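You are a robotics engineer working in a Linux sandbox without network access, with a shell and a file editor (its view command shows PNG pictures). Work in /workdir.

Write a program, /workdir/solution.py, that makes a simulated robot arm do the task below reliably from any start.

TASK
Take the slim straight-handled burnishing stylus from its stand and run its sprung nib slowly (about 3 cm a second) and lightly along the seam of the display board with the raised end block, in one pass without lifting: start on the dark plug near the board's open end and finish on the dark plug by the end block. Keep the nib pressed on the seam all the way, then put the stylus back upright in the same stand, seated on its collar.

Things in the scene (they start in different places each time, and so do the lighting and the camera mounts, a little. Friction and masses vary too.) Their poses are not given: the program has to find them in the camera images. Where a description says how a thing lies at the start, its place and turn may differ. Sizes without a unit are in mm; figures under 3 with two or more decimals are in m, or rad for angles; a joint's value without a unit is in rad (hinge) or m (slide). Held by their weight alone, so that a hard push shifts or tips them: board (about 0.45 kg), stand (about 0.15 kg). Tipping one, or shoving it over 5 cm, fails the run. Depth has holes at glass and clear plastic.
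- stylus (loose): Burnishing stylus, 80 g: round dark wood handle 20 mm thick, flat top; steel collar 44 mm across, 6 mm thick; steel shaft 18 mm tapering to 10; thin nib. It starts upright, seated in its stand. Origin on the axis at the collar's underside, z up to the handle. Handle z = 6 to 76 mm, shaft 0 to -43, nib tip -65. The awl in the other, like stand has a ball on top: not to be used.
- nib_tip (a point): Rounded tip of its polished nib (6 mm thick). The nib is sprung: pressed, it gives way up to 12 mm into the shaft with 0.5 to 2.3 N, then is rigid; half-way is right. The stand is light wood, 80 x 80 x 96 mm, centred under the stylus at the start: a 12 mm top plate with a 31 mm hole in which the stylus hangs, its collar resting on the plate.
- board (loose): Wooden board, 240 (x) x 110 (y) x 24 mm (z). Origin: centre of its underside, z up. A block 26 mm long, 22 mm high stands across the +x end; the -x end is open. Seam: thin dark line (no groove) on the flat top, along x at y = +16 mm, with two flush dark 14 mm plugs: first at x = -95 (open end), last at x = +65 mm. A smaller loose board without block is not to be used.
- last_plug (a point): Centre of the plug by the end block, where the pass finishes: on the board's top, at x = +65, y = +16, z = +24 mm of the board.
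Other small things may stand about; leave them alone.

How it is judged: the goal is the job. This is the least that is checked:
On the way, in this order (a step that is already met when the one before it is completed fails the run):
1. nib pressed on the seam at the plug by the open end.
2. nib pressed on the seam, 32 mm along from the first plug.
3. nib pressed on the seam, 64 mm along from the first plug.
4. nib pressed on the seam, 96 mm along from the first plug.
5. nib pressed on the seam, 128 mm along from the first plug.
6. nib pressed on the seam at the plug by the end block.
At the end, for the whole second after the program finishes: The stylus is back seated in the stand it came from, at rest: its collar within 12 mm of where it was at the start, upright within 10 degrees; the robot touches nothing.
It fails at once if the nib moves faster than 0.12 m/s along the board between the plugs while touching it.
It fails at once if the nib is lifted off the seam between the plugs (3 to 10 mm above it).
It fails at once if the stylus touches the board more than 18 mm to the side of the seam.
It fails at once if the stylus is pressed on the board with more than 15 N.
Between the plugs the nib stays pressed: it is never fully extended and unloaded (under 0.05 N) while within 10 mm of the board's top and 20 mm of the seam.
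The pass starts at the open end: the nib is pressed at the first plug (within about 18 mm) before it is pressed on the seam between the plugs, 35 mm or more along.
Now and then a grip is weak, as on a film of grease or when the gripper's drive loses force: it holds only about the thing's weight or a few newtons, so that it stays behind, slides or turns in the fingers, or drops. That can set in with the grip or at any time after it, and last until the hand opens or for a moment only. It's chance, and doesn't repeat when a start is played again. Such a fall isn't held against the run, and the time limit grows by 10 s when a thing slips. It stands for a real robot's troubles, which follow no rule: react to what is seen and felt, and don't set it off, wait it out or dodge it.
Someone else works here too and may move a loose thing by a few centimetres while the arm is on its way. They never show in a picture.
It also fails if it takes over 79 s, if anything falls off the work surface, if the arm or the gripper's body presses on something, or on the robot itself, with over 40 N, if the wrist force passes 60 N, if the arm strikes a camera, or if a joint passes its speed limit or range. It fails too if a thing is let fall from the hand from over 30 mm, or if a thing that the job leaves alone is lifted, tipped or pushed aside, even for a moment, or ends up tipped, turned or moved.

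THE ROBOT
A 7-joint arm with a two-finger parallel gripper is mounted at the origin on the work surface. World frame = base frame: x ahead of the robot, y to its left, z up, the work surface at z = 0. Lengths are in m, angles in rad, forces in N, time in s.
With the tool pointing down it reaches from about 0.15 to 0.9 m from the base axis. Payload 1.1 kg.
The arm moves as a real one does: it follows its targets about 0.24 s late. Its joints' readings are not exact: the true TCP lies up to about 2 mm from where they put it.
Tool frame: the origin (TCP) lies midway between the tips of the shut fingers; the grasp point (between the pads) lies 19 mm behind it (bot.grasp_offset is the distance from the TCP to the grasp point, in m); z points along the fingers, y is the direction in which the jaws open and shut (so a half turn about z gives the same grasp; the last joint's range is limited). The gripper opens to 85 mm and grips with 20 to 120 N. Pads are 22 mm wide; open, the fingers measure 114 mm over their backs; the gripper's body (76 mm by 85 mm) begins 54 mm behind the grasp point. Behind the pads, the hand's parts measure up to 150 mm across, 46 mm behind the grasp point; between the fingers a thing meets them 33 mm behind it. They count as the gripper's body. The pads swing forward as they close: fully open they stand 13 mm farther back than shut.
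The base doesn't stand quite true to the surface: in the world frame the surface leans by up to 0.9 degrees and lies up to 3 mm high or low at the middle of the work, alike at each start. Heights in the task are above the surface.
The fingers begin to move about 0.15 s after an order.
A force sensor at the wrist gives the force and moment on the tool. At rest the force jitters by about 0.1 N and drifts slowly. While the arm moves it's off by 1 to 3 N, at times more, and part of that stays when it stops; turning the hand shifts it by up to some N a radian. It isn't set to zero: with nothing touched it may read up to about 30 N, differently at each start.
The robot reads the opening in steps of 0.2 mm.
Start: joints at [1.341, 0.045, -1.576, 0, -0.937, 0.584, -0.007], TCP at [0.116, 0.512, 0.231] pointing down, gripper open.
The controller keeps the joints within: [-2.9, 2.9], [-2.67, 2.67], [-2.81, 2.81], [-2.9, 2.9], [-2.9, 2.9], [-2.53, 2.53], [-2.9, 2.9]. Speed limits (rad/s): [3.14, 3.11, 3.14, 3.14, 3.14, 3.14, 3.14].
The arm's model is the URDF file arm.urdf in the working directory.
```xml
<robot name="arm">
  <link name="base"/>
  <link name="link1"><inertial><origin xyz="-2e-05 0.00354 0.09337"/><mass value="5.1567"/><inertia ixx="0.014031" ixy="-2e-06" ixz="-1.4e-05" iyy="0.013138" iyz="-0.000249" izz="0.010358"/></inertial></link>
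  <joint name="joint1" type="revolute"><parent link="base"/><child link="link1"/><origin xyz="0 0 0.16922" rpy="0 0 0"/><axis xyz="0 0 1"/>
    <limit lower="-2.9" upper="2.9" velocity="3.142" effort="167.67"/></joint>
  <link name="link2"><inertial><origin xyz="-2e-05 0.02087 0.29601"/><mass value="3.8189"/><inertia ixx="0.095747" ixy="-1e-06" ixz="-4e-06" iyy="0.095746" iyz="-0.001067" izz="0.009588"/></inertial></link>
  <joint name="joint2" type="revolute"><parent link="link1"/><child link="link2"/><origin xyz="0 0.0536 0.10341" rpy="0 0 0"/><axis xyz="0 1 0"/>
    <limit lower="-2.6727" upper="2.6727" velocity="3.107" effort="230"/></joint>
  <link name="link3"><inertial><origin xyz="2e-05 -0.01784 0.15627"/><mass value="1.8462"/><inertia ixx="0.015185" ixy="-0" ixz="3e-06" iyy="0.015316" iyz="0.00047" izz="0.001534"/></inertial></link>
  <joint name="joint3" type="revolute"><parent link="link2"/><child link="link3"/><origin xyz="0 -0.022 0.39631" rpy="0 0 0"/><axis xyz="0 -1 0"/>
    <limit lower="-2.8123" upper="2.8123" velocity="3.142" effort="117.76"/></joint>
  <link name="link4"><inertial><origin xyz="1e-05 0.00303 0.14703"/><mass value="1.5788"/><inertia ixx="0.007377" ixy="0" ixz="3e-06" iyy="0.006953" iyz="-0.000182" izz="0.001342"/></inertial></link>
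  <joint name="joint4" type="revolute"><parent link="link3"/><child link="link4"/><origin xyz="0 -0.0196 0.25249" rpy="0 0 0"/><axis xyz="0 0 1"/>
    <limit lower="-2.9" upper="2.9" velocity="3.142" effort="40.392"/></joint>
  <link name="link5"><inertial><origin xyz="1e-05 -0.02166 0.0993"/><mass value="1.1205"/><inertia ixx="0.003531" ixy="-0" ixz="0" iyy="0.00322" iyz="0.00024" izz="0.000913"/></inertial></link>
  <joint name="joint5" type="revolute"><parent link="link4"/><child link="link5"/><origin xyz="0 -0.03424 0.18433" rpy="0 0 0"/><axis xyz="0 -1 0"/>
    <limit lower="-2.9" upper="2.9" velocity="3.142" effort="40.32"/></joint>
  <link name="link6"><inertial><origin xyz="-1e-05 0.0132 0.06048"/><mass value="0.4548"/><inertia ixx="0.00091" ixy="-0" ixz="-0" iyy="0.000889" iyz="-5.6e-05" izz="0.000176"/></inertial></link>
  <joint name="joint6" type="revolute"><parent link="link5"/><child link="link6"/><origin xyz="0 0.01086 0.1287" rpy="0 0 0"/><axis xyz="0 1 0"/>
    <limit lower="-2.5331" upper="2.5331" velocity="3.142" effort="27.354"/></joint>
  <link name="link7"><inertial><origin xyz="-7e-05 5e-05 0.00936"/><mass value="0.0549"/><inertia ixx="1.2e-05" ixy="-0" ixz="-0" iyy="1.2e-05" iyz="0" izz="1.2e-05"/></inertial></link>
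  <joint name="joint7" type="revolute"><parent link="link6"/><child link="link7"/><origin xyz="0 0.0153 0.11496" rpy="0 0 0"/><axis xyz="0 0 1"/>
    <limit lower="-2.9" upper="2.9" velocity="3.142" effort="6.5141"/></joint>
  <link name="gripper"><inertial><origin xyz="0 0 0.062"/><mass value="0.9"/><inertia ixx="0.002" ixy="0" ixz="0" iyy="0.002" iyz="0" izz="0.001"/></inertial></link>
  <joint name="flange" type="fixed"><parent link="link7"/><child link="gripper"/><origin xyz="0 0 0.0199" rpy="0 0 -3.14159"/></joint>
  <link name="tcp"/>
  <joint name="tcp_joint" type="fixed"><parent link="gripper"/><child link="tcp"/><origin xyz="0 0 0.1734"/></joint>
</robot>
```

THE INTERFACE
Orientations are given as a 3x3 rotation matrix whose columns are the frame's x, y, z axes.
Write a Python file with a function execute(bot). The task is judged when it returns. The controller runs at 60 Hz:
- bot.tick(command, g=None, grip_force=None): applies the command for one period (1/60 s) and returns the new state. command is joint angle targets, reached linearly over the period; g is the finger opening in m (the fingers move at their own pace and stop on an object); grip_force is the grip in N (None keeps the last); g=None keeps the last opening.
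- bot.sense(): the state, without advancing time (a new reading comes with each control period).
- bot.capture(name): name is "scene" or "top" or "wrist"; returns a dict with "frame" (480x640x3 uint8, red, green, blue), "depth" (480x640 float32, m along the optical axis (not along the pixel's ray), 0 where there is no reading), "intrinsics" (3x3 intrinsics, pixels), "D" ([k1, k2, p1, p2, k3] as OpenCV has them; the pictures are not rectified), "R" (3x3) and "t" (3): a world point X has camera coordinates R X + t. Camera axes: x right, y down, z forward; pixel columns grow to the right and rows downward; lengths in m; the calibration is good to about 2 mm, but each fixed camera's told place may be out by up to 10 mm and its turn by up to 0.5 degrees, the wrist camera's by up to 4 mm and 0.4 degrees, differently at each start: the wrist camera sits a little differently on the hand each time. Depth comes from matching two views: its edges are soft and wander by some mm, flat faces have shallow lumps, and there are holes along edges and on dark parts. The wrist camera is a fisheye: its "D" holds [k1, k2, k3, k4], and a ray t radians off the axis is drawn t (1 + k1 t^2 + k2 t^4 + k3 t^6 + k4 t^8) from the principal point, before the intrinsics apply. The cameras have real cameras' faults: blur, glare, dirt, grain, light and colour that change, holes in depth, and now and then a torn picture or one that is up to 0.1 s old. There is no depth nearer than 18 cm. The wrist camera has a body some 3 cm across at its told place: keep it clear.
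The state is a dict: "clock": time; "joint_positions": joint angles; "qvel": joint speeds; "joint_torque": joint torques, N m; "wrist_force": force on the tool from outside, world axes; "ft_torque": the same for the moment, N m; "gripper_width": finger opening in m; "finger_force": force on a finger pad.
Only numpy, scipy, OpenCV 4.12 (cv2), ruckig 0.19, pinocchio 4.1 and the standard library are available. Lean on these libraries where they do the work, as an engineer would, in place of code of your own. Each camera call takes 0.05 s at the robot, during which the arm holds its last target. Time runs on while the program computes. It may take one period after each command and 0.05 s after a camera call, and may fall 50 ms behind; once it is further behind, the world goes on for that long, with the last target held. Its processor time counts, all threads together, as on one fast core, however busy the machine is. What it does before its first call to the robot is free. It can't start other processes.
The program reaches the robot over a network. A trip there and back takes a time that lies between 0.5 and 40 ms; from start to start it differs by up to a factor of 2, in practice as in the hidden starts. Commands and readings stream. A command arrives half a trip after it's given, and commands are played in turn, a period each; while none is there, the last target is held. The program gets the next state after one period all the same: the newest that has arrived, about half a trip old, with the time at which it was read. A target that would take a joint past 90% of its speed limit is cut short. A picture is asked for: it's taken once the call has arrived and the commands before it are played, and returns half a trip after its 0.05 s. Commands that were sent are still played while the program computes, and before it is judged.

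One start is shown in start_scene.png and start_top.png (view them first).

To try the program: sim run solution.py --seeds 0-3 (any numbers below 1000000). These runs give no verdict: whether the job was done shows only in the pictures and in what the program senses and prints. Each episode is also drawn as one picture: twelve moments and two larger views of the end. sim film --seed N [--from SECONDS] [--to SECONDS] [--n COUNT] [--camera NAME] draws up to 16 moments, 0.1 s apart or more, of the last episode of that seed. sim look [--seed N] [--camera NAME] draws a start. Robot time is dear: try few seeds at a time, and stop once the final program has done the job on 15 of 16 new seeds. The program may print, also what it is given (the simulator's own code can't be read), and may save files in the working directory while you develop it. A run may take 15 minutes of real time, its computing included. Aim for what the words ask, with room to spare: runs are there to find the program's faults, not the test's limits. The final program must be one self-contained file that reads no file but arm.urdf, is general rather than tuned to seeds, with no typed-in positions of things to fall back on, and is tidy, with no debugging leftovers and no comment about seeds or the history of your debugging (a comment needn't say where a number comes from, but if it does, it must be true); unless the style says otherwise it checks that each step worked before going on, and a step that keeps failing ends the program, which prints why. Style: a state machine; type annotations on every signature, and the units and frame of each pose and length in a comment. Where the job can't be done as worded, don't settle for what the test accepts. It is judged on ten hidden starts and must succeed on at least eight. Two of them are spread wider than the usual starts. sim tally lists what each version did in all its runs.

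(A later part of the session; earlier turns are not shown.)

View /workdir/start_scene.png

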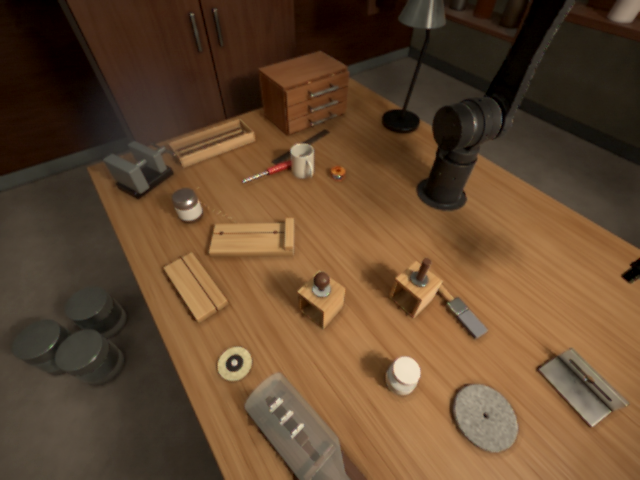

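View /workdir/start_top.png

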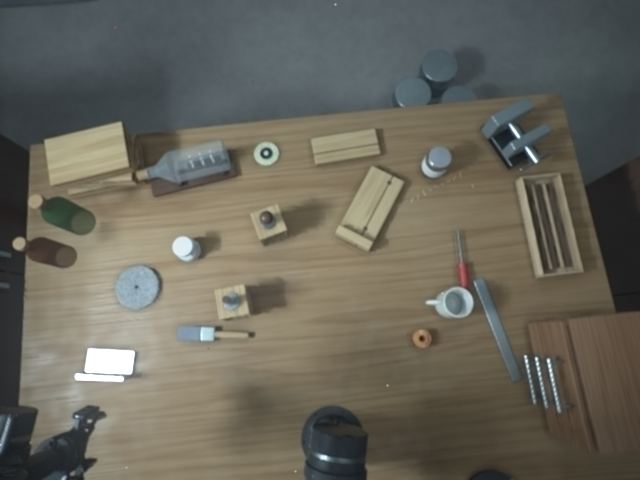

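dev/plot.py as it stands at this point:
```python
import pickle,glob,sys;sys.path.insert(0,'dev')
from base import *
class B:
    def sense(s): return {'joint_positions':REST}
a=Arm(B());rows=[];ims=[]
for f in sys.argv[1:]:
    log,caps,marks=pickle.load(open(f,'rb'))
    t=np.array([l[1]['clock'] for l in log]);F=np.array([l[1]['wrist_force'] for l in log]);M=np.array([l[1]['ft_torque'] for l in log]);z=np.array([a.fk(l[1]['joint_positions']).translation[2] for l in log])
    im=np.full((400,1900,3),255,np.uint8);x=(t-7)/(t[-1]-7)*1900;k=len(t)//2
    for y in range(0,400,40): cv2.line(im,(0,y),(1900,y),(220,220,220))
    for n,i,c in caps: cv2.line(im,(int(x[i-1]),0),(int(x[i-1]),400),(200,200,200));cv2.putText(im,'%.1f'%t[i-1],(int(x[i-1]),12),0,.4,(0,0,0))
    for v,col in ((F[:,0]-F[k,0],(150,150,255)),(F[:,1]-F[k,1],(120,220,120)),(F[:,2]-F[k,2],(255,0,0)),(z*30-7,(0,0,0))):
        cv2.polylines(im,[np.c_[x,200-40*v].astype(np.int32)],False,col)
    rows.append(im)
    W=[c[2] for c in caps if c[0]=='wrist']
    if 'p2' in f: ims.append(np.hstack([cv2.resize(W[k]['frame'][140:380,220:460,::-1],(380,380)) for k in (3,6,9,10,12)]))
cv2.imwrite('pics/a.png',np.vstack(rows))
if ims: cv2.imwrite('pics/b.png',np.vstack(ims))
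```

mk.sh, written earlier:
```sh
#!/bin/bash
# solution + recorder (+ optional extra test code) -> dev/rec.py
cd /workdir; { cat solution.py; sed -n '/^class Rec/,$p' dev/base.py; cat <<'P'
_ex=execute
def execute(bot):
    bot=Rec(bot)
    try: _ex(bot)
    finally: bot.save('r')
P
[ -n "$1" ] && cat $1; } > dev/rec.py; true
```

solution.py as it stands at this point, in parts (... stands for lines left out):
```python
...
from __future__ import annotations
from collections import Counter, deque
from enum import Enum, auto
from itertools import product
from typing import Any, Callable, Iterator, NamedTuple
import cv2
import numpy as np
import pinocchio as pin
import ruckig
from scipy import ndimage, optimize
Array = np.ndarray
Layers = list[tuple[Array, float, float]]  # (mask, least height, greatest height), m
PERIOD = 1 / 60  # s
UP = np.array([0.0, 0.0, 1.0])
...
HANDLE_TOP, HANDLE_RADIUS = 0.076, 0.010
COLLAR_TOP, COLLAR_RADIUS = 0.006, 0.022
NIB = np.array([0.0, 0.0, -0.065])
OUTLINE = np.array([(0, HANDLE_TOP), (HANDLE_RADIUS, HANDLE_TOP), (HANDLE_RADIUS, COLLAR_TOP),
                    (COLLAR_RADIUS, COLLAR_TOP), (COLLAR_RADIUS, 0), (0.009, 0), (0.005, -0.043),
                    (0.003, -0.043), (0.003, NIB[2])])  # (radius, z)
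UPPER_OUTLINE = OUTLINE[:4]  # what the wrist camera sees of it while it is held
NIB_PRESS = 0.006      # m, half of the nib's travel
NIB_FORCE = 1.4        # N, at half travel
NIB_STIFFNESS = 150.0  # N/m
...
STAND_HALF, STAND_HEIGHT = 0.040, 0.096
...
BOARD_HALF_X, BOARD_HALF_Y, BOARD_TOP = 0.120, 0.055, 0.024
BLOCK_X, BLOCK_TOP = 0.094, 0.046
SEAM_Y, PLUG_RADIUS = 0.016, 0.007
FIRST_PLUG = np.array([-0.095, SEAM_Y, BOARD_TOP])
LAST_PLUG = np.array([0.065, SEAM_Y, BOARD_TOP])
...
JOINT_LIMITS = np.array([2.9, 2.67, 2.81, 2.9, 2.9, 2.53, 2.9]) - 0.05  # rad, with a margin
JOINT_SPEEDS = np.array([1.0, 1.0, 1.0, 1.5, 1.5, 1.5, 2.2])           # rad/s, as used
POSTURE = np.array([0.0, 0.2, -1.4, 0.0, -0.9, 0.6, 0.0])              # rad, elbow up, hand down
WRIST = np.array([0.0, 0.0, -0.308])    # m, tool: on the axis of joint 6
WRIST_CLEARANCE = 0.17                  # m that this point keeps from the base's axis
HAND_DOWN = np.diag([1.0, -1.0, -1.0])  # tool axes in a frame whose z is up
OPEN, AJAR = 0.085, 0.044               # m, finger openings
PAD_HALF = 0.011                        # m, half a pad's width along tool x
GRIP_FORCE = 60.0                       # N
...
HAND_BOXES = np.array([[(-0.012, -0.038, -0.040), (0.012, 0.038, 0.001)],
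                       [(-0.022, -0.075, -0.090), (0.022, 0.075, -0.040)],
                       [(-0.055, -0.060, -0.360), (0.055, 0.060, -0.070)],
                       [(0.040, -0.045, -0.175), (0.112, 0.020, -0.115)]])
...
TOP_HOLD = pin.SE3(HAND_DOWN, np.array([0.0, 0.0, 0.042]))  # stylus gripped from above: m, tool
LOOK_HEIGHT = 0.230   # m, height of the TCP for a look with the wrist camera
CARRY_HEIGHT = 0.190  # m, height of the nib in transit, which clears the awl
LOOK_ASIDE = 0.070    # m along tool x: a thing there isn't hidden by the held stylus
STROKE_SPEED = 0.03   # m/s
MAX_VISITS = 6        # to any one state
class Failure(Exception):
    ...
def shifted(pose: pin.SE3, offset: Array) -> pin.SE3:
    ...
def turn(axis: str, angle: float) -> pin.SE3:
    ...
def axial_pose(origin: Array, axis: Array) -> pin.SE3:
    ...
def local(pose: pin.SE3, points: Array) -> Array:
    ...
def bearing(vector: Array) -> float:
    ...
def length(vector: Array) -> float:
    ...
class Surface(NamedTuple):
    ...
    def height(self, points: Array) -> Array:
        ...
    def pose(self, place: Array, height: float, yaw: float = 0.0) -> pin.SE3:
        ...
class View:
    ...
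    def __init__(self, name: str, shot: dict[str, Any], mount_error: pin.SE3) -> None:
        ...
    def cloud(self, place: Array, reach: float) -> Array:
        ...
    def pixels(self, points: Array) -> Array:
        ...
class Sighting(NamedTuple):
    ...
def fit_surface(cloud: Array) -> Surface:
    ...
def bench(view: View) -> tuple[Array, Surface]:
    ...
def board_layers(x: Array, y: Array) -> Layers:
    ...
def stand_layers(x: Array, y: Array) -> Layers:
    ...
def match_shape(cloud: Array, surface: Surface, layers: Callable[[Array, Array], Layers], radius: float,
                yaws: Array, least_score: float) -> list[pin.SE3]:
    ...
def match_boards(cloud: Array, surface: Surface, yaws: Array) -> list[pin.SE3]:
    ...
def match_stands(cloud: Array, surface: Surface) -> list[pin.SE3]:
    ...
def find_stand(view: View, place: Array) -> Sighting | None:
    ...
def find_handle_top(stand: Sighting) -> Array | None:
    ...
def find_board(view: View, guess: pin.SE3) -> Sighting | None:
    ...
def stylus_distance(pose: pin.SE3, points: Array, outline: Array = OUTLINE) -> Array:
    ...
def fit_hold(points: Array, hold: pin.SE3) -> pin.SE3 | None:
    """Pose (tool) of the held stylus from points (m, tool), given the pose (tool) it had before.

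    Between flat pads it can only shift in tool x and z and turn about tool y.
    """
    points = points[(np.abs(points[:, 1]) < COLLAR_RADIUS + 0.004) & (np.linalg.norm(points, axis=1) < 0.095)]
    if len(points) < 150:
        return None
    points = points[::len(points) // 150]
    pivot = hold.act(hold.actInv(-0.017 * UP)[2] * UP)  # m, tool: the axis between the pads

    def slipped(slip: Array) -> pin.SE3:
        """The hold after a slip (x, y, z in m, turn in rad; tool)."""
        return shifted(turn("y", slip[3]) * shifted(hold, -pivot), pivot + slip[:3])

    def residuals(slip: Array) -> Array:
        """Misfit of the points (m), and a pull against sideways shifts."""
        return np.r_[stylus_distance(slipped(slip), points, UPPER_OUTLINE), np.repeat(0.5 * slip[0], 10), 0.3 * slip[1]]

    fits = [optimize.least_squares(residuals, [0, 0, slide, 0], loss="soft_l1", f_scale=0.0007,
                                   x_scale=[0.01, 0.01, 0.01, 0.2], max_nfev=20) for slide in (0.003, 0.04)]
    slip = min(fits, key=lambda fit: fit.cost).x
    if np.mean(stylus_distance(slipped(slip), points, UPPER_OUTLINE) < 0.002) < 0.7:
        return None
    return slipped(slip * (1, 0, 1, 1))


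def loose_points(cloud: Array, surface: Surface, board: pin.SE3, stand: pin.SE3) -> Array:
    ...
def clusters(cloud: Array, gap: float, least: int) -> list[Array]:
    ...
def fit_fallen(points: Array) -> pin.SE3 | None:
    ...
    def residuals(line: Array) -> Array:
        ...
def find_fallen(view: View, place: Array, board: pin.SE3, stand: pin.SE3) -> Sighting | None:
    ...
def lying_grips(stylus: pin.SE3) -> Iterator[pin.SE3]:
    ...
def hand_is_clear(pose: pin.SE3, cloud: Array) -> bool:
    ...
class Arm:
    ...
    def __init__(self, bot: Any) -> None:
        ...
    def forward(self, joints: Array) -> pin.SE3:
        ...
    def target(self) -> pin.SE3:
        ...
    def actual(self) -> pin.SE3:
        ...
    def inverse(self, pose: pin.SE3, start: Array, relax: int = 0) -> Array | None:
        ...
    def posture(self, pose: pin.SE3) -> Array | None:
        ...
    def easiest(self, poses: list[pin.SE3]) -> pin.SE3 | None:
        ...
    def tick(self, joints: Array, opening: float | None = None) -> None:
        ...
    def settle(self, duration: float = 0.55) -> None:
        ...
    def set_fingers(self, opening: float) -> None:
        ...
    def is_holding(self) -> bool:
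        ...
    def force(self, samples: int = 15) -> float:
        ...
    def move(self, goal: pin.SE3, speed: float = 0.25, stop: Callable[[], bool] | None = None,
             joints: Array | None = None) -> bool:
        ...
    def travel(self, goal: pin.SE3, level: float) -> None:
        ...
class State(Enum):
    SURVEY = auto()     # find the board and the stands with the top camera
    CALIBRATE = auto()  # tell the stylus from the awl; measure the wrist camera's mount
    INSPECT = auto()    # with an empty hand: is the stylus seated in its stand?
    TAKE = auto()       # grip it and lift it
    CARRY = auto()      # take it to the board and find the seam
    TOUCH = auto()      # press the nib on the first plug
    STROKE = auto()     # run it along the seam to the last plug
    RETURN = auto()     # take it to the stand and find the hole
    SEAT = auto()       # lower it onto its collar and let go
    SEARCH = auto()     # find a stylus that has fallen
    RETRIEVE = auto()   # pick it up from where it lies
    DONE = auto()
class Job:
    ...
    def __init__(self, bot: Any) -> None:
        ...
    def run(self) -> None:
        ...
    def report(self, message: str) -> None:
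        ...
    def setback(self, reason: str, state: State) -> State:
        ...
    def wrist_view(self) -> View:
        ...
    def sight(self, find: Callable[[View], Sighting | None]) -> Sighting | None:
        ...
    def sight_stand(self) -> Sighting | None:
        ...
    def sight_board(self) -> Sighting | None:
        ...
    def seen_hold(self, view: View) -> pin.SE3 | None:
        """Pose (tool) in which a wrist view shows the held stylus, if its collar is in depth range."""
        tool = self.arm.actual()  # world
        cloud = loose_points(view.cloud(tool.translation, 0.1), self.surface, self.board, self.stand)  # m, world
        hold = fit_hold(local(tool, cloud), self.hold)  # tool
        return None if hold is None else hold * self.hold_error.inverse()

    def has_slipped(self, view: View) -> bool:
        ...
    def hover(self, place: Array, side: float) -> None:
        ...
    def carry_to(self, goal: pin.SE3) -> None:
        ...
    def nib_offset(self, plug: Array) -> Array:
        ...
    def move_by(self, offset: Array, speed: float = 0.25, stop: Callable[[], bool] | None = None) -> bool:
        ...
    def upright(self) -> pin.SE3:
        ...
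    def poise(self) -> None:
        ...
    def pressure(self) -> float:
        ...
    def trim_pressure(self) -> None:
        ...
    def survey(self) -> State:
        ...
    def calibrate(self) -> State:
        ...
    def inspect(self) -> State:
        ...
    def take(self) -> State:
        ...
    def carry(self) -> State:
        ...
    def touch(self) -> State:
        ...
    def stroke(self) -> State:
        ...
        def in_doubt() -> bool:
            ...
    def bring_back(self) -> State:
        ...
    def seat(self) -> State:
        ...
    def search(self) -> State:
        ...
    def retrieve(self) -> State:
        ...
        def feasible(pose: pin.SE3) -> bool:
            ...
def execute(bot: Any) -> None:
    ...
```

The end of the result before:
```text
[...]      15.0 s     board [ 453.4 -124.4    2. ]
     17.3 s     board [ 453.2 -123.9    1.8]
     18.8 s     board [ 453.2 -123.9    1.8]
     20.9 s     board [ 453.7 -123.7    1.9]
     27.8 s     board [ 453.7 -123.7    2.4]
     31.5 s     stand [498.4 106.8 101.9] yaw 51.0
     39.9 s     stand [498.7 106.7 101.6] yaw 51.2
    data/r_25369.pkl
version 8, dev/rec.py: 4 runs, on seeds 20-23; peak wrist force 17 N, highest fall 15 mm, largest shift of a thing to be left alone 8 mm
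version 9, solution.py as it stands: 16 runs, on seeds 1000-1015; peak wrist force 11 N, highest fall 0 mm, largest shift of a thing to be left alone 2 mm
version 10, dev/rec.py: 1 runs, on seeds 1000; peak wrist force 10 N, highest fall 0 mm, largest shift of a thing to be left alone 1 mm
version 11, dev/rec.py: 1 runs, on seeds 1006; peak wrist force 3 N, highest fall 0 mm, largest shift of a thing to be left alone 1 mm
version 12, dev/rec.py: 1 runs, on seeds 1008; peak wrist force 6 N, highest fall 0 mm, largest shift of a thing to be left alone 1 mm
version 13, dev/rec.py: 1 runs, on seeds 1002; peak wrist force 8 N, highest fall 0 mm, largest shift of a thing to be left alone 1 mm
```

```bash
cd /workdir; cat > dev/f_noseat.py <<'E'
def seat(self): raise Failure('test stop')
Job.seat=seat
E
bash dev/mk.sh dev/f_noseat.py; sim run dev/rec.py --seeds 1007-1008 | grep -E 'seed.*ran|peaks'
cat dev/f_shift.py dev/f_drop2.py > dev/f_x.py; bash dev/mk.sh dev/f_x.py; sim run dev/rec.py --seeds 22 | grep -v 'board \['; sim tally | tail -2; python3 dev/plot.py data/r_41427.pkl data/r_10772.pkl
```

View /workdir/pics/a.png

```text
seed 1007: ran (33.12 s, 2.17 s of it while the program computed)
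  peaks (forces smoothed over 0.04 s; joint_speed as a share of its limit): {'wrist_N': 6.33, 'joint_speed': 0.67}; upsets: ['board was moved 19 mm at 14.0 s']
seed 1008: ran (33.1 s, 2.16 s of it while the program computed)
  peaks (forces smoothed over 0.04 s; joint_speed as a share of its limit): {'wrist_N': 9.03, 'joint_speed': 0.67}; upsets: ['board was moved 19 mm at 14.3 s']
seed 22: ran (72.23 s, 2.79 s of it while the program computed)
  peaks (forces smoothed over 0.04 s; joint_speed as a share of its limit): {'wrist_N': 16.14, 'joint_speed': 0.67}
  printed:
      0.0 s  SURVEY
      0.0 s  CALIBRATE
      3.2 s     stand [501.9 260.3  99.2] yaw 27.8
      5.8 s     stand [498.9 261.4  99.2] yaw 28.1
      5.8 s  INSPECT
      6.7 s     stand [500.9 260.4  99.1] yaw 27.6
      6.7 s  TAKE
      7.9 s     stand [501.1 260.8  99.3] yaw 28.2
      9.2 s     stand [500.4 261.6  99.4] yaw 27.2
     11.3 s  CARRY
     15.1 s  TOUCH
     21.0 s    the nib presses with 1.38 N
     21.6 s  STROKE
     27.8 s    the nib is 0.7 mm from the last plug's centre, with 1.52 N
     28.8 s  RETURN
     34.4 s    TEST dropped at [ 0.63140703 -0.17183011  0.00685505]
     34.4 s    the stylus has dropped
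     34.4 s  INSPECT
     36.5 s     stand [500.6 260.5  99.1] yaw 27.9
     36.5 s    the stylus is not in its stand
     36.5 s  SEARCH
     42.4 s  RETRIEVE
     49.2 s  SEAT
     54.1 s    the stylus has slipped: its nib moved 10 mm in the hand
     57.1 s    the nib missed the hole
     57.1 s  RETURN
     60.6 s     stand [501.4 259.2  99.4] yaw 26.7
     60.6 s  SEAT
     68.3 s  INSPECT
     70.7 s     stand [501.7 259.   99.1] yaw 27.0
     70.7 s  DONE: the seam is burnished and the stylus is seated in its stand
    data/r_41427.pkl
seed 22 drawn, picture: /workdir/pics/film_59_22.png
1 run
version 14, dev/rec.py: 2 runs, on seeds 1007-1008; peak wrist force 9 N, highest fall 0 mm, largest shift of a thing to be left alone 173 mm
version 15, dev/rec.py: 1 runs, on seeds 22; peak wrist force 16 N, highest fall 15 mm, largest shift of a thing to be left alone 4 mm
```

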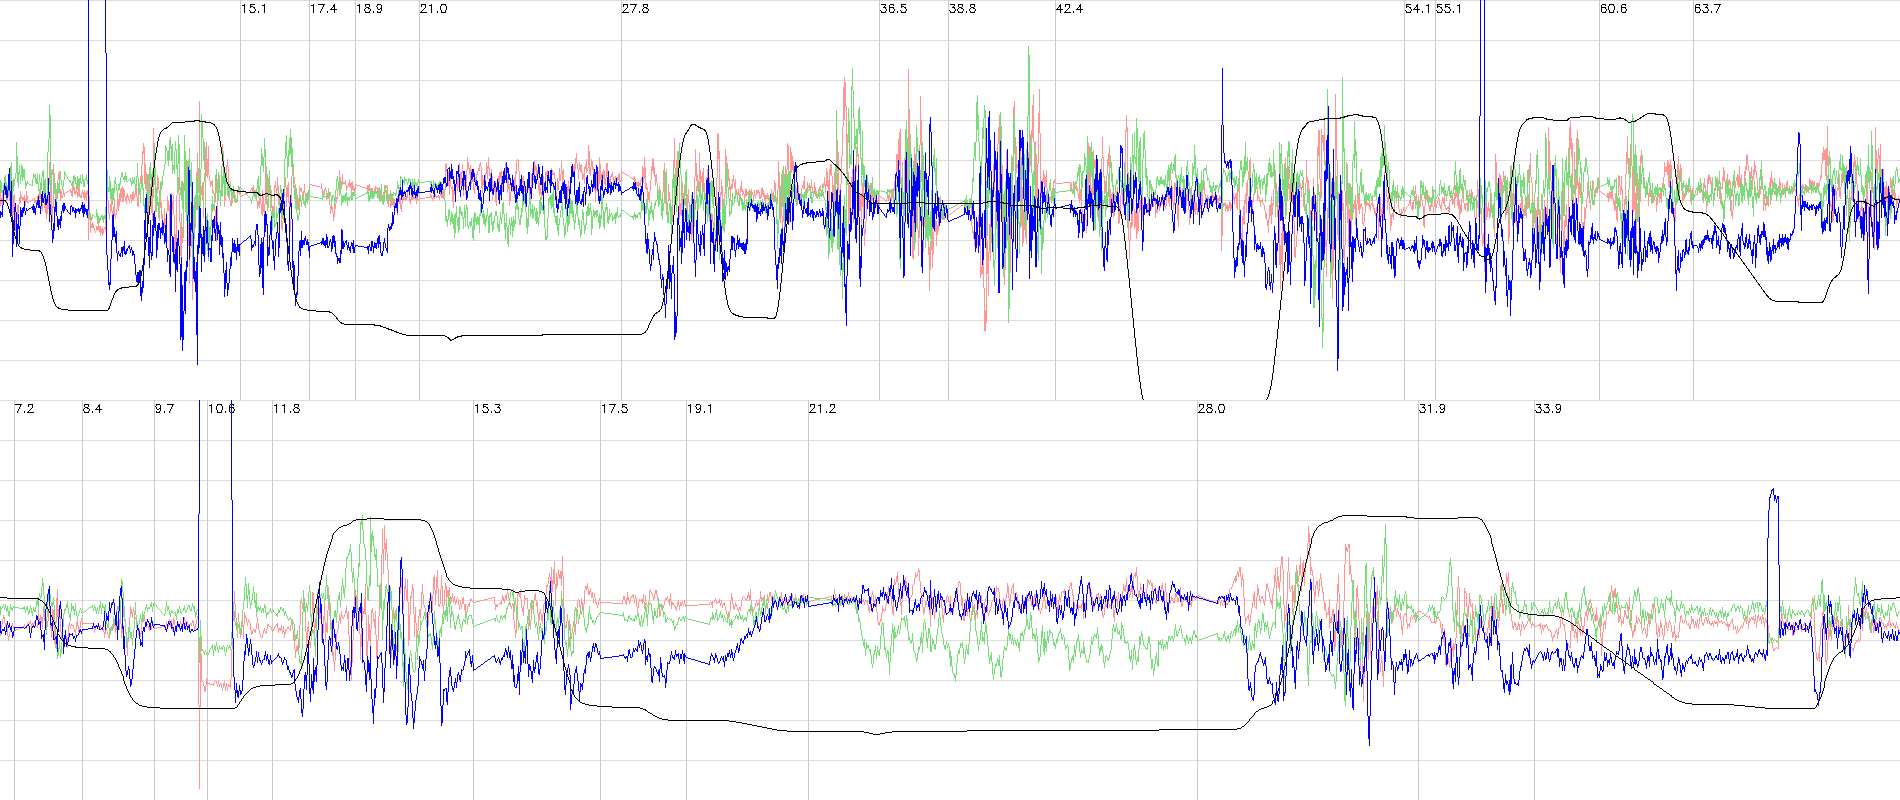

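```bash
cd /workdir; cat > dev/t4.py <<'E'
exec(open('dev/t1.py').read().split('for f in')[0])
log,caps,_=pickle.load(open('data/r_41427.pkl','rb'))
cl,su=bench(View('top',caps[0][2],I));b=match_boards(cl,su,np.radians(np.arange(0,360,6)))[0];S=su.pose(np.array([.5006,.2605]),.096)
T=np.array([l[1]['clock'] for l in log]);W=np.array([l[1]['gripper_width'] for l in log]);k=np.where((T>44)&(W<.021))[0][0];grip=a.forward(log[k][0]);ims=[]
def draw(v,poses,box):
    x0,y0,n=box;im=cv2.resize(v.colour[y0:y0+n,x0:x0+n,::-1],(480,480),interpolation=cv2.INTER_CUBIC)
    for p,col in poses:
        for r,z in OUTLINE[[1,3,8]]:
            t=np.linspace(0,6.28,30);P=np.c_[r*np.cos(t),r*np.sin(t),z+0*t]@p.rotation.T+p.translation
            cv2.polylines(im,[((v.pixels(P)-[x0,y0]+.5)*480/n).astype(np.int32)],True,col)
    ims.append(im)
for n,i,c in caps:
    if n!='wrist' or not 42<T[i-1]<65: continue
    v=View(n,c,I);tool=a.forward(log[i-1][1]['joint_positions'])
    if T[i-1]<43:
        g=find_board(v,b);b=g.pose if g else b;f=find_fallen(v,grip.translation,b,S);hold=grip.actInv(f.pose);print('lying',f.pose.translation*1e3,f.pose.rotation[:,2]*100,hold.translation*1e3,hold.act(NIB)*1e3)
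        if not ims: draw(v,[(f.pose,(0,255,0))],(250,130,160))
    else:
        P=local(tool,v.cloud(tool.translation,.1));h=fit_hold(P,hold);print(T[i-1],(np.linalg.norm(P,axis=1)<.095).sum(),h and (h.translation*1e3,h.act(NIB)*1e3))
        if len(ims)<4: draw(v,[(tool*hold,(0,255,0))]+([(tool*h,(0,0,255))] if h else []),(260,180,160))
cv2.imwrite('pics/a.png',np.hstack(ims))
E
python3 dev/t4.py
```

View /workdir/pics/a.png

```text
lying [ 491.2 -310.2   17.6] [ 55.5 -81.1 -18.5] [-43.1  -1.1  15.8] [-102.3   -0.9   42.6]
lying [ 491.5 -310.6   17.5] [ 55.2 -81.3 -18.4] [-42.7  -1.1  15.7] [-101.9   -1.1   42.5]
lying [ 491.9 -311.1   17.5] [ 55.1 -81.3 -18.7] [-42.1  -1.2  15.3] [-101.4   -1.3   42. ]
lying [ 491.6 -310.8   17.6] [ 55.2 -81.3 -18.7] [-42.5  -1.1  15.4] [-101.8   -1.1   42.1]
54.0583 150 (array([-43.3,  -1.1,  20.4]), array([-102.2,   -1.1,   47.9]))
54.0583 177 (array([-43. ,  -1.1,  21.2]), array([-101.7,   -1.1,   49.2]))
55.0917 182 (array([-43.6,  -1.1,  20.7]), array([-103.8,   -1.1,   45.2]))
60.5917 183 (array([-43.6,  -1.1,  20.8]), array([-103.5,   -1.1,   46.1]))
60.5917 167 (array([-41.6,  -1.1,  21.3]), array([-97.4,  -1.1,  54.6]))
60.5917 177 (array([-41.6,  -1.1,  24.8]), array([-100.9,   -1.1,   51.4]))
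63.7417 158 (array([-43.4,  -1.1,  20.8]), array([-103.1,   -1.1,   46.6]))
```

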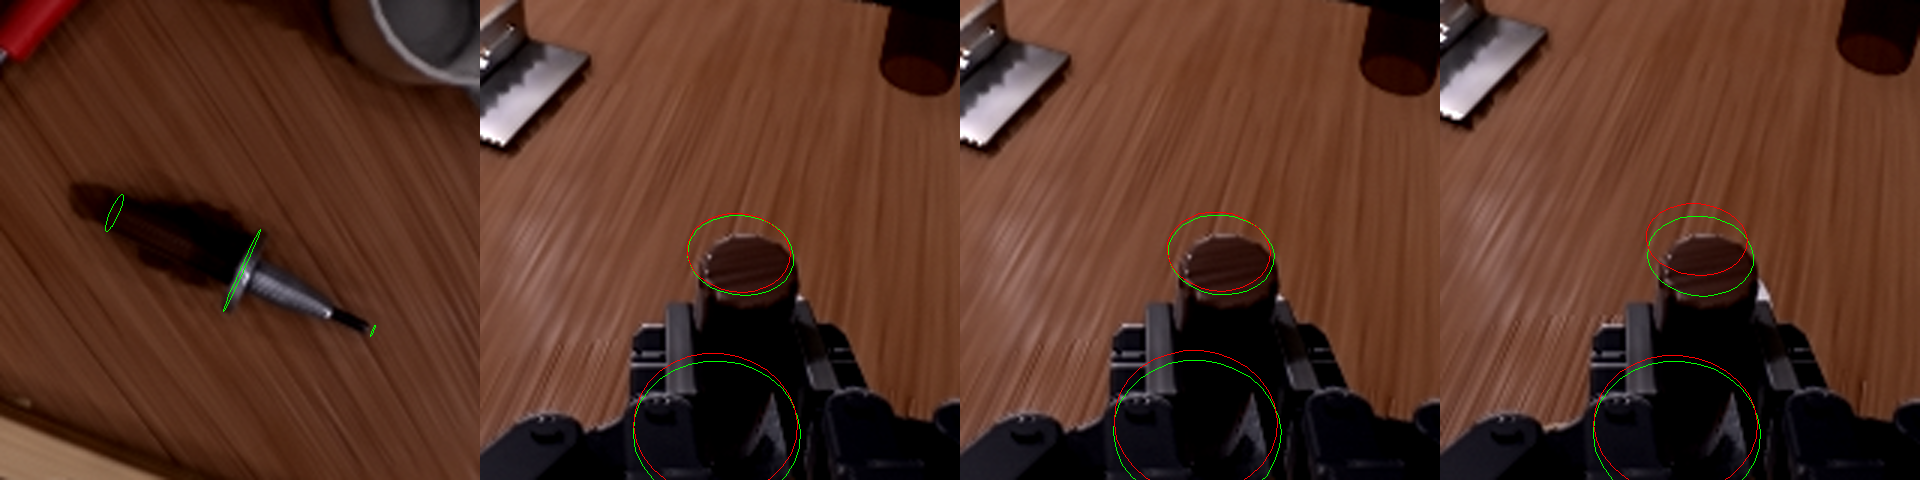

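```bash
cd /workdir; cat > dev/t5.py <<'E'
exec(open('dev/t1.py').read().split('for f in')[0])
for f in glob.glob('data/r_*'):
    log,caps,_=pickle.load(open(f,'rb'));o=[]
    for n,i,c in caps:
        if n=='wrist' and log[i-1][1]['gripper_width']<.03 and log[i-1][1]['clock']>13:
            t=a.forward(log[i-1][1]['joint_positions']);o.append(int((np.linalg.norm(local(t,View(n,c,I).cloud(t.translation,.1)),axis=1)<.095).sum()))
    print(f,o)
E
python3 dev/t5.py
python3 - <<'E'
s=open('solution.py').read()
a="    if len(points) < 150:\n";assert s.count(a)==1
s=s.replace(a,"    if len(points) < 450:  # a sliver of the collar doesn't fix the pose\n").replace("if its collar is in depth range","if enough of its collar shows")
open('solution.py','w').write(s)
E
bash dev/mk.sh dev/f_drop2.py; sim run dev/rec.py --seeds 21-23 | grep -vE ' s  [A-Z]+$|drawn|printed'; sim tally | tail -2
```

```text
data/r_25369.pkl [1134, 1124, 1141, 1138, 1136, 1147, 1170, 1146, 2645, 2655, 1132, 1151, 1147]
data/r_41427.pkl [1076, 1058, 1092, 1103, 1046, 1246, 1198, 2351, 2345, 150, 177, 182, 183, 167, 177, 158]
data/r_44603.pkl [1096, 1086, 1128, 1111, 1102, 1121, 1131, 1134, 2304, 2330, 1087, 1102]
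data/r_9302.pkl [1085, 1109, 1120, 1114, 1081, 1148, 1149, 1170, 2404, 2350, 1117, 1105]
data/r_45239.pkl [1082, 1058, 1068, 1088, 1082, 1097, 1068, 1064, 1092, 1080, 2332, 2341, 1074, 1080, 1077]
data/r_10772.pkl [1098, 1124, 1172, 1094, 1104, 1145, 1114, 1032, 2402, 2489, 1112, 1074, 1143]
seed 21: ran (64.21 s, 2.73 s of it while the program computed)
  peaks (forces smoothed over 0.04 s; joint_speed as a share of its limit): {'wrist_N': 4.74, 'joint_speed': 0.68}
     21.1 s    the nib presses with 1.34 N
     28.0 s    the nib is 0.5 mm from the last plug's centre, with 1.15 N
     35.1 s    TEST dropped at [ 0.55193754 -0.10804705  0.02480401]
     35.1 s    the stylus has dropped
     37.1 s    the stylus is not in its stand
     62.7 s  DONE: the seam is burnished and the stylus is seated in its stand
    data/r_19673.pkl
seed 22: ran (62.49 s, 2.76 s of it while the program computed)
  peaks (forces smoothed over 0.04 s; joint_speed as a share of its limit): {'wrist_N': 17.05, 'joint_speed': 0.67}
     21.0 s    the nib presses with 1.36 N
     27.8 s    the nib is 0.7 mm from the last plug's centre, with 1.51 N
     34.4 s    TEST dropped at [ 0.6315321  -0.17181217  0.00695795]
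     34.4 s    the stylus has dropped
     36.5 s    the stylus is not in its stand
     60.9 s  DONE: the seam is burnished and the stylus is seated in its stand
    data/r_41427.pkl
seed 23: ran (63.68 s, 2.88 s of it while the program computed)
  peaks (forces smoothed over 0.04 s; joint_speed as a share of its limit): {'wrist_N': 7.54, 'joint_speed': 0.68}; upsets: ['board was moved 27 mm at 14.4 s']
     21.0 s    the nib presses with 1.60 N
     27.9 s    the nib is 0.8 mm from the last plug's centre, with 1.18 N
     34.7 s    TEST dropped at [ 0.6358839  -0.15383568  0.01126554]
     34.7 s    the stylus has dropped
     36.7 s    the stylus is not in its stand
     62.1 s  DONE: the seam is burnished and the stylus is seated in its stand
    data/r_31901.pkl
3 run
version 16, dev/rec.py: 3 runs, on seeds 21-23; peak wrist force 17 N, highest fall 13 mm, largest shift of a thing to be left alone 8 mm
The program as it stands hasn't run.
```

```bash
cd /workdir; rm -rf data __pycache__; for r in 2000-2007 2008-2015; do sim run solution.py --seeds $r | grep -vE ' s  [A-Z]+$|printed|drawn'; done; sim tally | tail -1; python3 -c "
import cv2,glob,numpy as np
I=[cv2.imread(glob.glob(f'pics/film_*_{s}.png')[0]) for s in range(2000,2016)]
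T=[np.hstack([cv2.resize(i[270:400,960:1090],(240,240),interpolation=cv2.INTER_CUBIC),cv2.resize(i[830:950,245:365],(240,240),interpolation=cv2.INTER_CUBIC)]) for i in I]
cv2.imwrite('pics/a.png',np.vstack([np.hstack(T[k:k+4]) for k in range(0,16,4)]))"
```

View /workdir/pics/a.png

```text
seed 2000: ran (41.22 s, 2.1 s of it while the program computed)
  peaks (forces smoothed over 0.04 s; joint_speed as a share of its limit): {'wrist_N': 5.21, 'joint_speed': 0.67}; upsets: ['board was moved 18 mm at 14.1 s']
     20.7 s    the nib presses with 1.47 N
     27.5 s    the nib is 1.2 mm from the last plug's centre, with 1.50 N
     39.8 s  DONE: the seam is burnished and the stylus is seated in its stand
seed 2001: ran (41.7 s, 2.08 s of it while the program computed)
  peaks (forces smoothed over 0.04 s; joint_speed as a share of its limit): {'wrist_N': 6.51, 'joint_speed': 0.67}
     21.0 s    the nib presses with 1.44 N
     27.8 s    the nib is 0.5 mm from the last plug's centre, with 1.29 N
     40.2 s  DONE: the seam is burnished and the stylus is seated in its stand
seed 2002: ran (41.25 s, 2.08 s of it while the program computed)
  peaks (forces smoothed over 0.04 s; joint_speed as a share of its limit): {'wrist_N': 8.65, 'joint_speed': 0.67}
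     20.6 s    the nib presses with 1.52 N
     27.5 s    the nib is 0.7 mm from the last plug's centre, with 1.16 N
     39.8 s  DONE: the seam is burnished and the stylus is seated in its stand
seed 2003: ran (40.75 s, 2.08 s of it while the program computed)
  peaks (forces smoothed over 0.04 s; joint_speed as a share of its limit): {'wrist_N': 9.27, 'joint_speed': 0.67}
     20.3 s    the nib presses with 1.32 N
     27.1 s    the nib is 0.9 mm from the last plug's centre, with 1.22 N
     39.3 s  DONE: the seam is burnished and the stylus is seated in its stand
seed 2004: ran (41.53 s, 1.95 s of it while the program computed)
  peaks (forces smoothed over 0.04 s; joint_speed as a share of its limit): {'wrist_N': 7.69, 'joint_speed': 0.67}; upsets: ['board was moved 35 mm at 14.4 s']
     20.8 s    the nib presses with 1.50 N
     27.6 s    the nib is 0.5 mm from the last plug's centre, with 1.32 N
     40.1 s  DONE: the seam is burnished and the stylus is seated in its stand
seed 2005: ran (43.81 s, 2.19 s of it while the program computed)
  peaks (forces smoothed over 0.04 s; joint_speed as a share of its limit): {'wrist_N': 6.11, 'joint_speed': 0.67}; upsets: ['board was moved 27 mm at 16.5 s']
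     17.1 s    the board has moved
     22.9 s    the nib presses with 1.40 N
     29.6 s    the nib is 0.1 mm from the last plug's centre, with 1.25 N
     42.4 s  DONE: the seam is burnished and the stylus is seated in its stand
seed 2006: ran (40.86 s, 1.99 s of it while the program computed)
  peaks (forces smoothed over 0.04 s; joint_speed as a share of its limit): {'wrist_N': 6.88, 'joint_speed': 0.67}; upsets: ['board was moved 24 mm at 14.0 s']
     20.4 s    the nib presses with 1.39 N
     27.1 s    the nib is 0.5 mm from the last plug's centre, with 1.47 N
     39.4 s  DONE: the seam is burnished and the stylus is seated in its stand
seed 2007: ran (41.7 s, 1.99 s of it while the program computed)
  peaks (forces smoothed over 0.04 s; joint_speed as a share of its limit): {'wrist_N': 5.82, 'joint_speed': 0.67}; upsets: ['board was moved 34 mm at 14.3 s']
     20.8 s    the nib presses with 1.55 N
     27.7 s    the nib is 1.3 mm from the last plug's centre, with 1.37 N
     40.3 s  DONE: the seam is burnished and the stylus is seated in its stand
8 run
seed 2008: ran (41.67 s, 1.98 s of it while the program computed)
  peaks (forces smoothed over 0.04 s; joint_speed as a share of its limit): {'wrist_N': 7.11, 'joint_speed': 0.67}
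     20.9 s    the nib presses with 1.33 N
     27.8 s    the nib is 1.1 mm from the last plug's centre, with 1.34 N
     40.2 s  DONE: the seam is burnished and the stylus is seated in its stand
seed 2009: ran (41.87 s, 1.95 s of it while the program computed)
  peaks (forces smoothed over 0.04 s; joint_speed as a share of its limit): {'wrist_N': 5.7, 'joint_speed': 0.67}; upsets: ['board was moved 31 mm at 14.6 s']
     21.0 s    the nib presses with 1.59 N
     27.9 s    the nib is 1.6 mm from the last plug's centre, with 1.47 N
     40.4 s  DONE: the seam is burnished and the stylus is seated in its stand
seed 2010: ran (41.03 s, 1.96 s of it while the program computed)
  peaks (forces smoothed over 0.04 s; joint_speed as a share of its limit): {'wrist_N': 4.93, 'joint_speed': 0.67}
     20.7 s    the nib presses with 1.29 N
     27.5 s    the nib is 0.8 mm from the last plug's centre, with 1.39 N
     39.6 s  DONE: the seam is burnished and the stylus is seated in its stand
seed 2011: ran (43.38 s, 2.23 s of it while the program computed)
  peaks (forces smoothed over 0.04 s; joint_speed as a share of its limit): {'wrist_N': 4.52, 'joint_speed': 0.67}; upsets: ['board was moved 30 mm at 16.2 s']
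     16.9 s    the board has moved
     22.7 s    the nib presses with 1.47 N
     29.5 s    the nib is 1.0 mm from the last plug's centre, with 1.35 N
     41.9 s  DONE: the seam is burnished and the stylus is seated in its stand
seed 2012: ran (41.13 s, 2.01 s of it while the program computed)
  peaks (forces smoothed over 0.04 s; joint_speed as a share of its limit): {'wrist_N': 7.29, 'joint_speed': 0.67}
     20.6 s    the nib presses with 1.51 N
     27.4 s    the nib is 0.7 mm from the last plug's centre, with 1.25 N
     39.7 s  DONE: the seam is burnished and the stylus is seated in its stand
seed 2013: ran (41.92 s, 2.11 s of it while the program computed)
  peaks (forces smoothed over 0.04 s; joint_speed as a share of its limit): {'wrist_N': 4.02, 'joint_speed': 0.67}; upsets: ['board was moved 24 mm at 14.5 s']
     21.0 s    the nib presses with 1.36 N
     27.7 s    the nib is 1.2 mm from the last plug's centre, with 1.27 N
     40.5 s  DONE: the seam is burnished and the stylus is seated in its stand
seed 2014: ran (41.13 s, 2.02 s of it while the program computed)
  peaks (forces smoothed over 0.04 s; joint_speed as a share of its limit): {'wrist_N': 8.03, 'joint_speed': 0.67}; upsets: ['board was moved 28 mm at 14.2 s']
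     20.7 s    the nib presses with 1.38 N
     27.4 s    the nib is 2.1 mm from the last plug's centre, with 1.52 N
     39.7 s  DONE: the seam is burnished and the stylus is seated in its stand
seed 2015: ran (40.83 s, 2.08 s of it while the program computed)
  peaks (forces smoothed over 0.04 s; joint_speed as a share of its limit): {'wrist_N': 9.17, 'joint_speed': 0.67}; upsets: ['board was moved 31 mm at 8.8 s']
     20.5 s    the nib presses with 1.39 N
     27.2 s    the nib is 1.5 mm from the last plug's centre, with 1.31 N
     39.4 s  DONE: the seam is burnished and the stylus is seated in its stand
8 run
version 17, solution.py as it stands: 16 runs, on seeds 2000-2015; peak wrist force 9 N, highest fall 0 mm, largest shift of a thing to be left alone 2 mm
```

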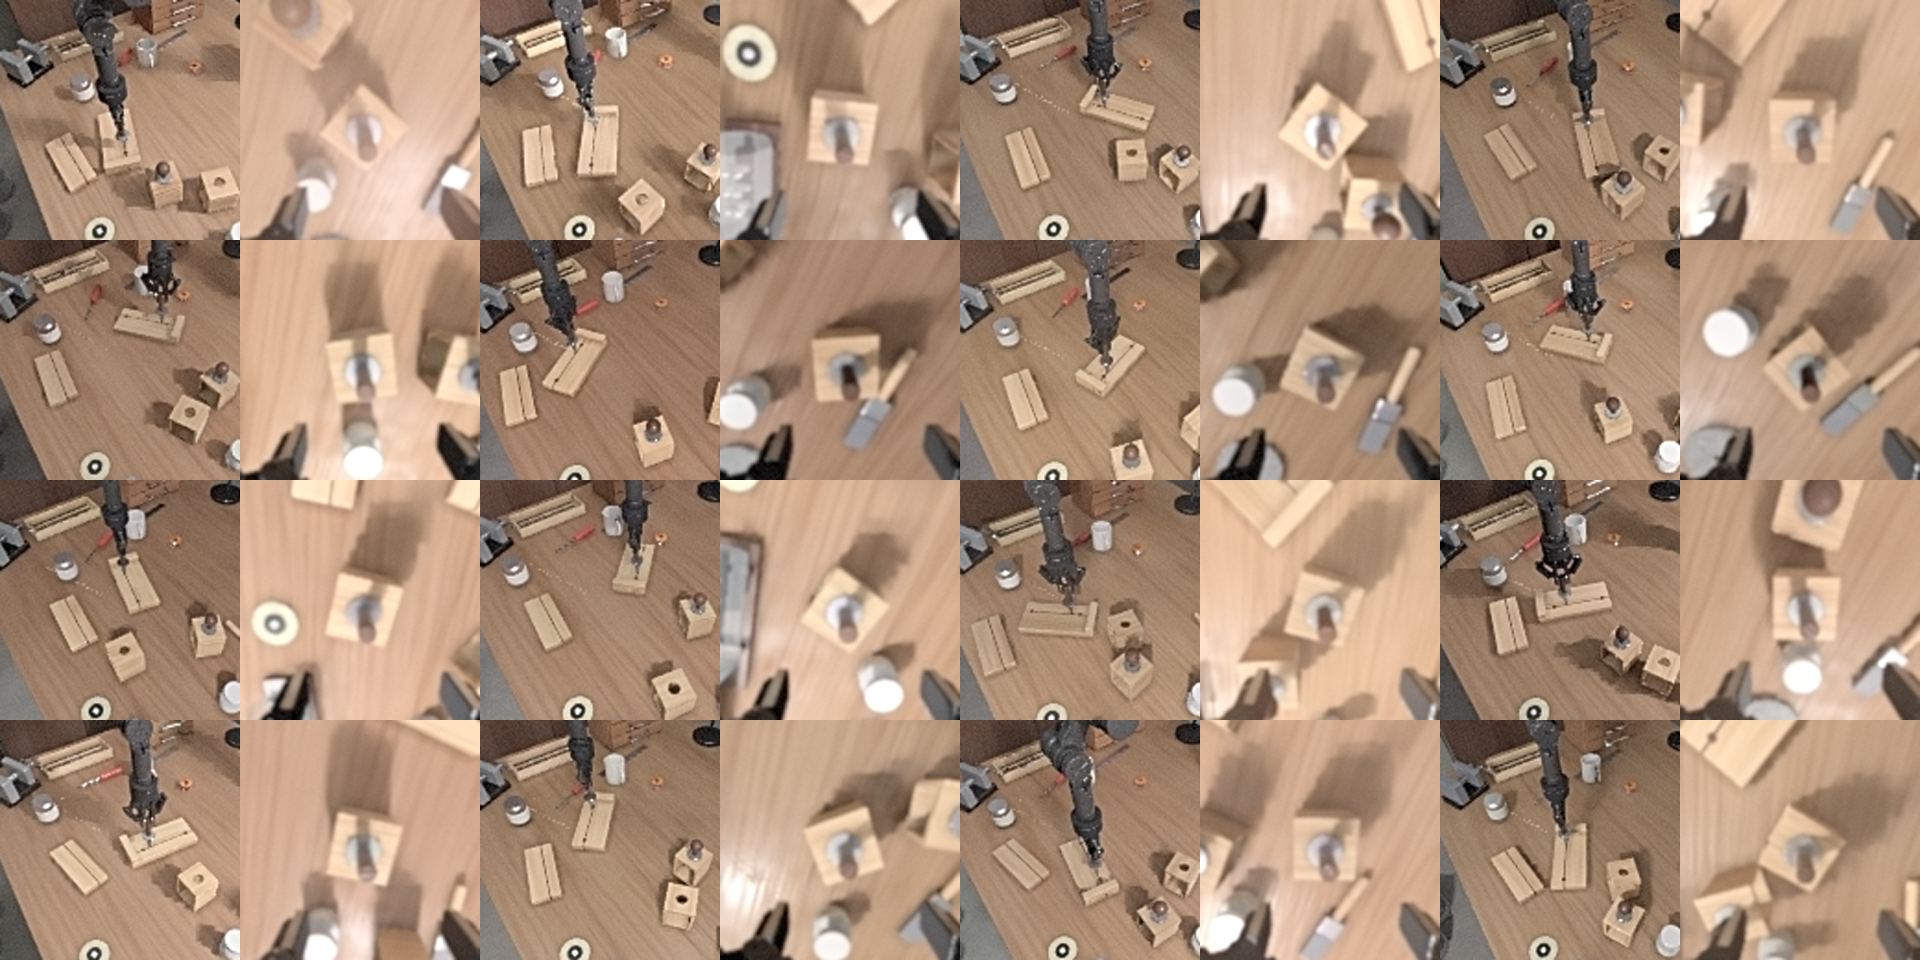

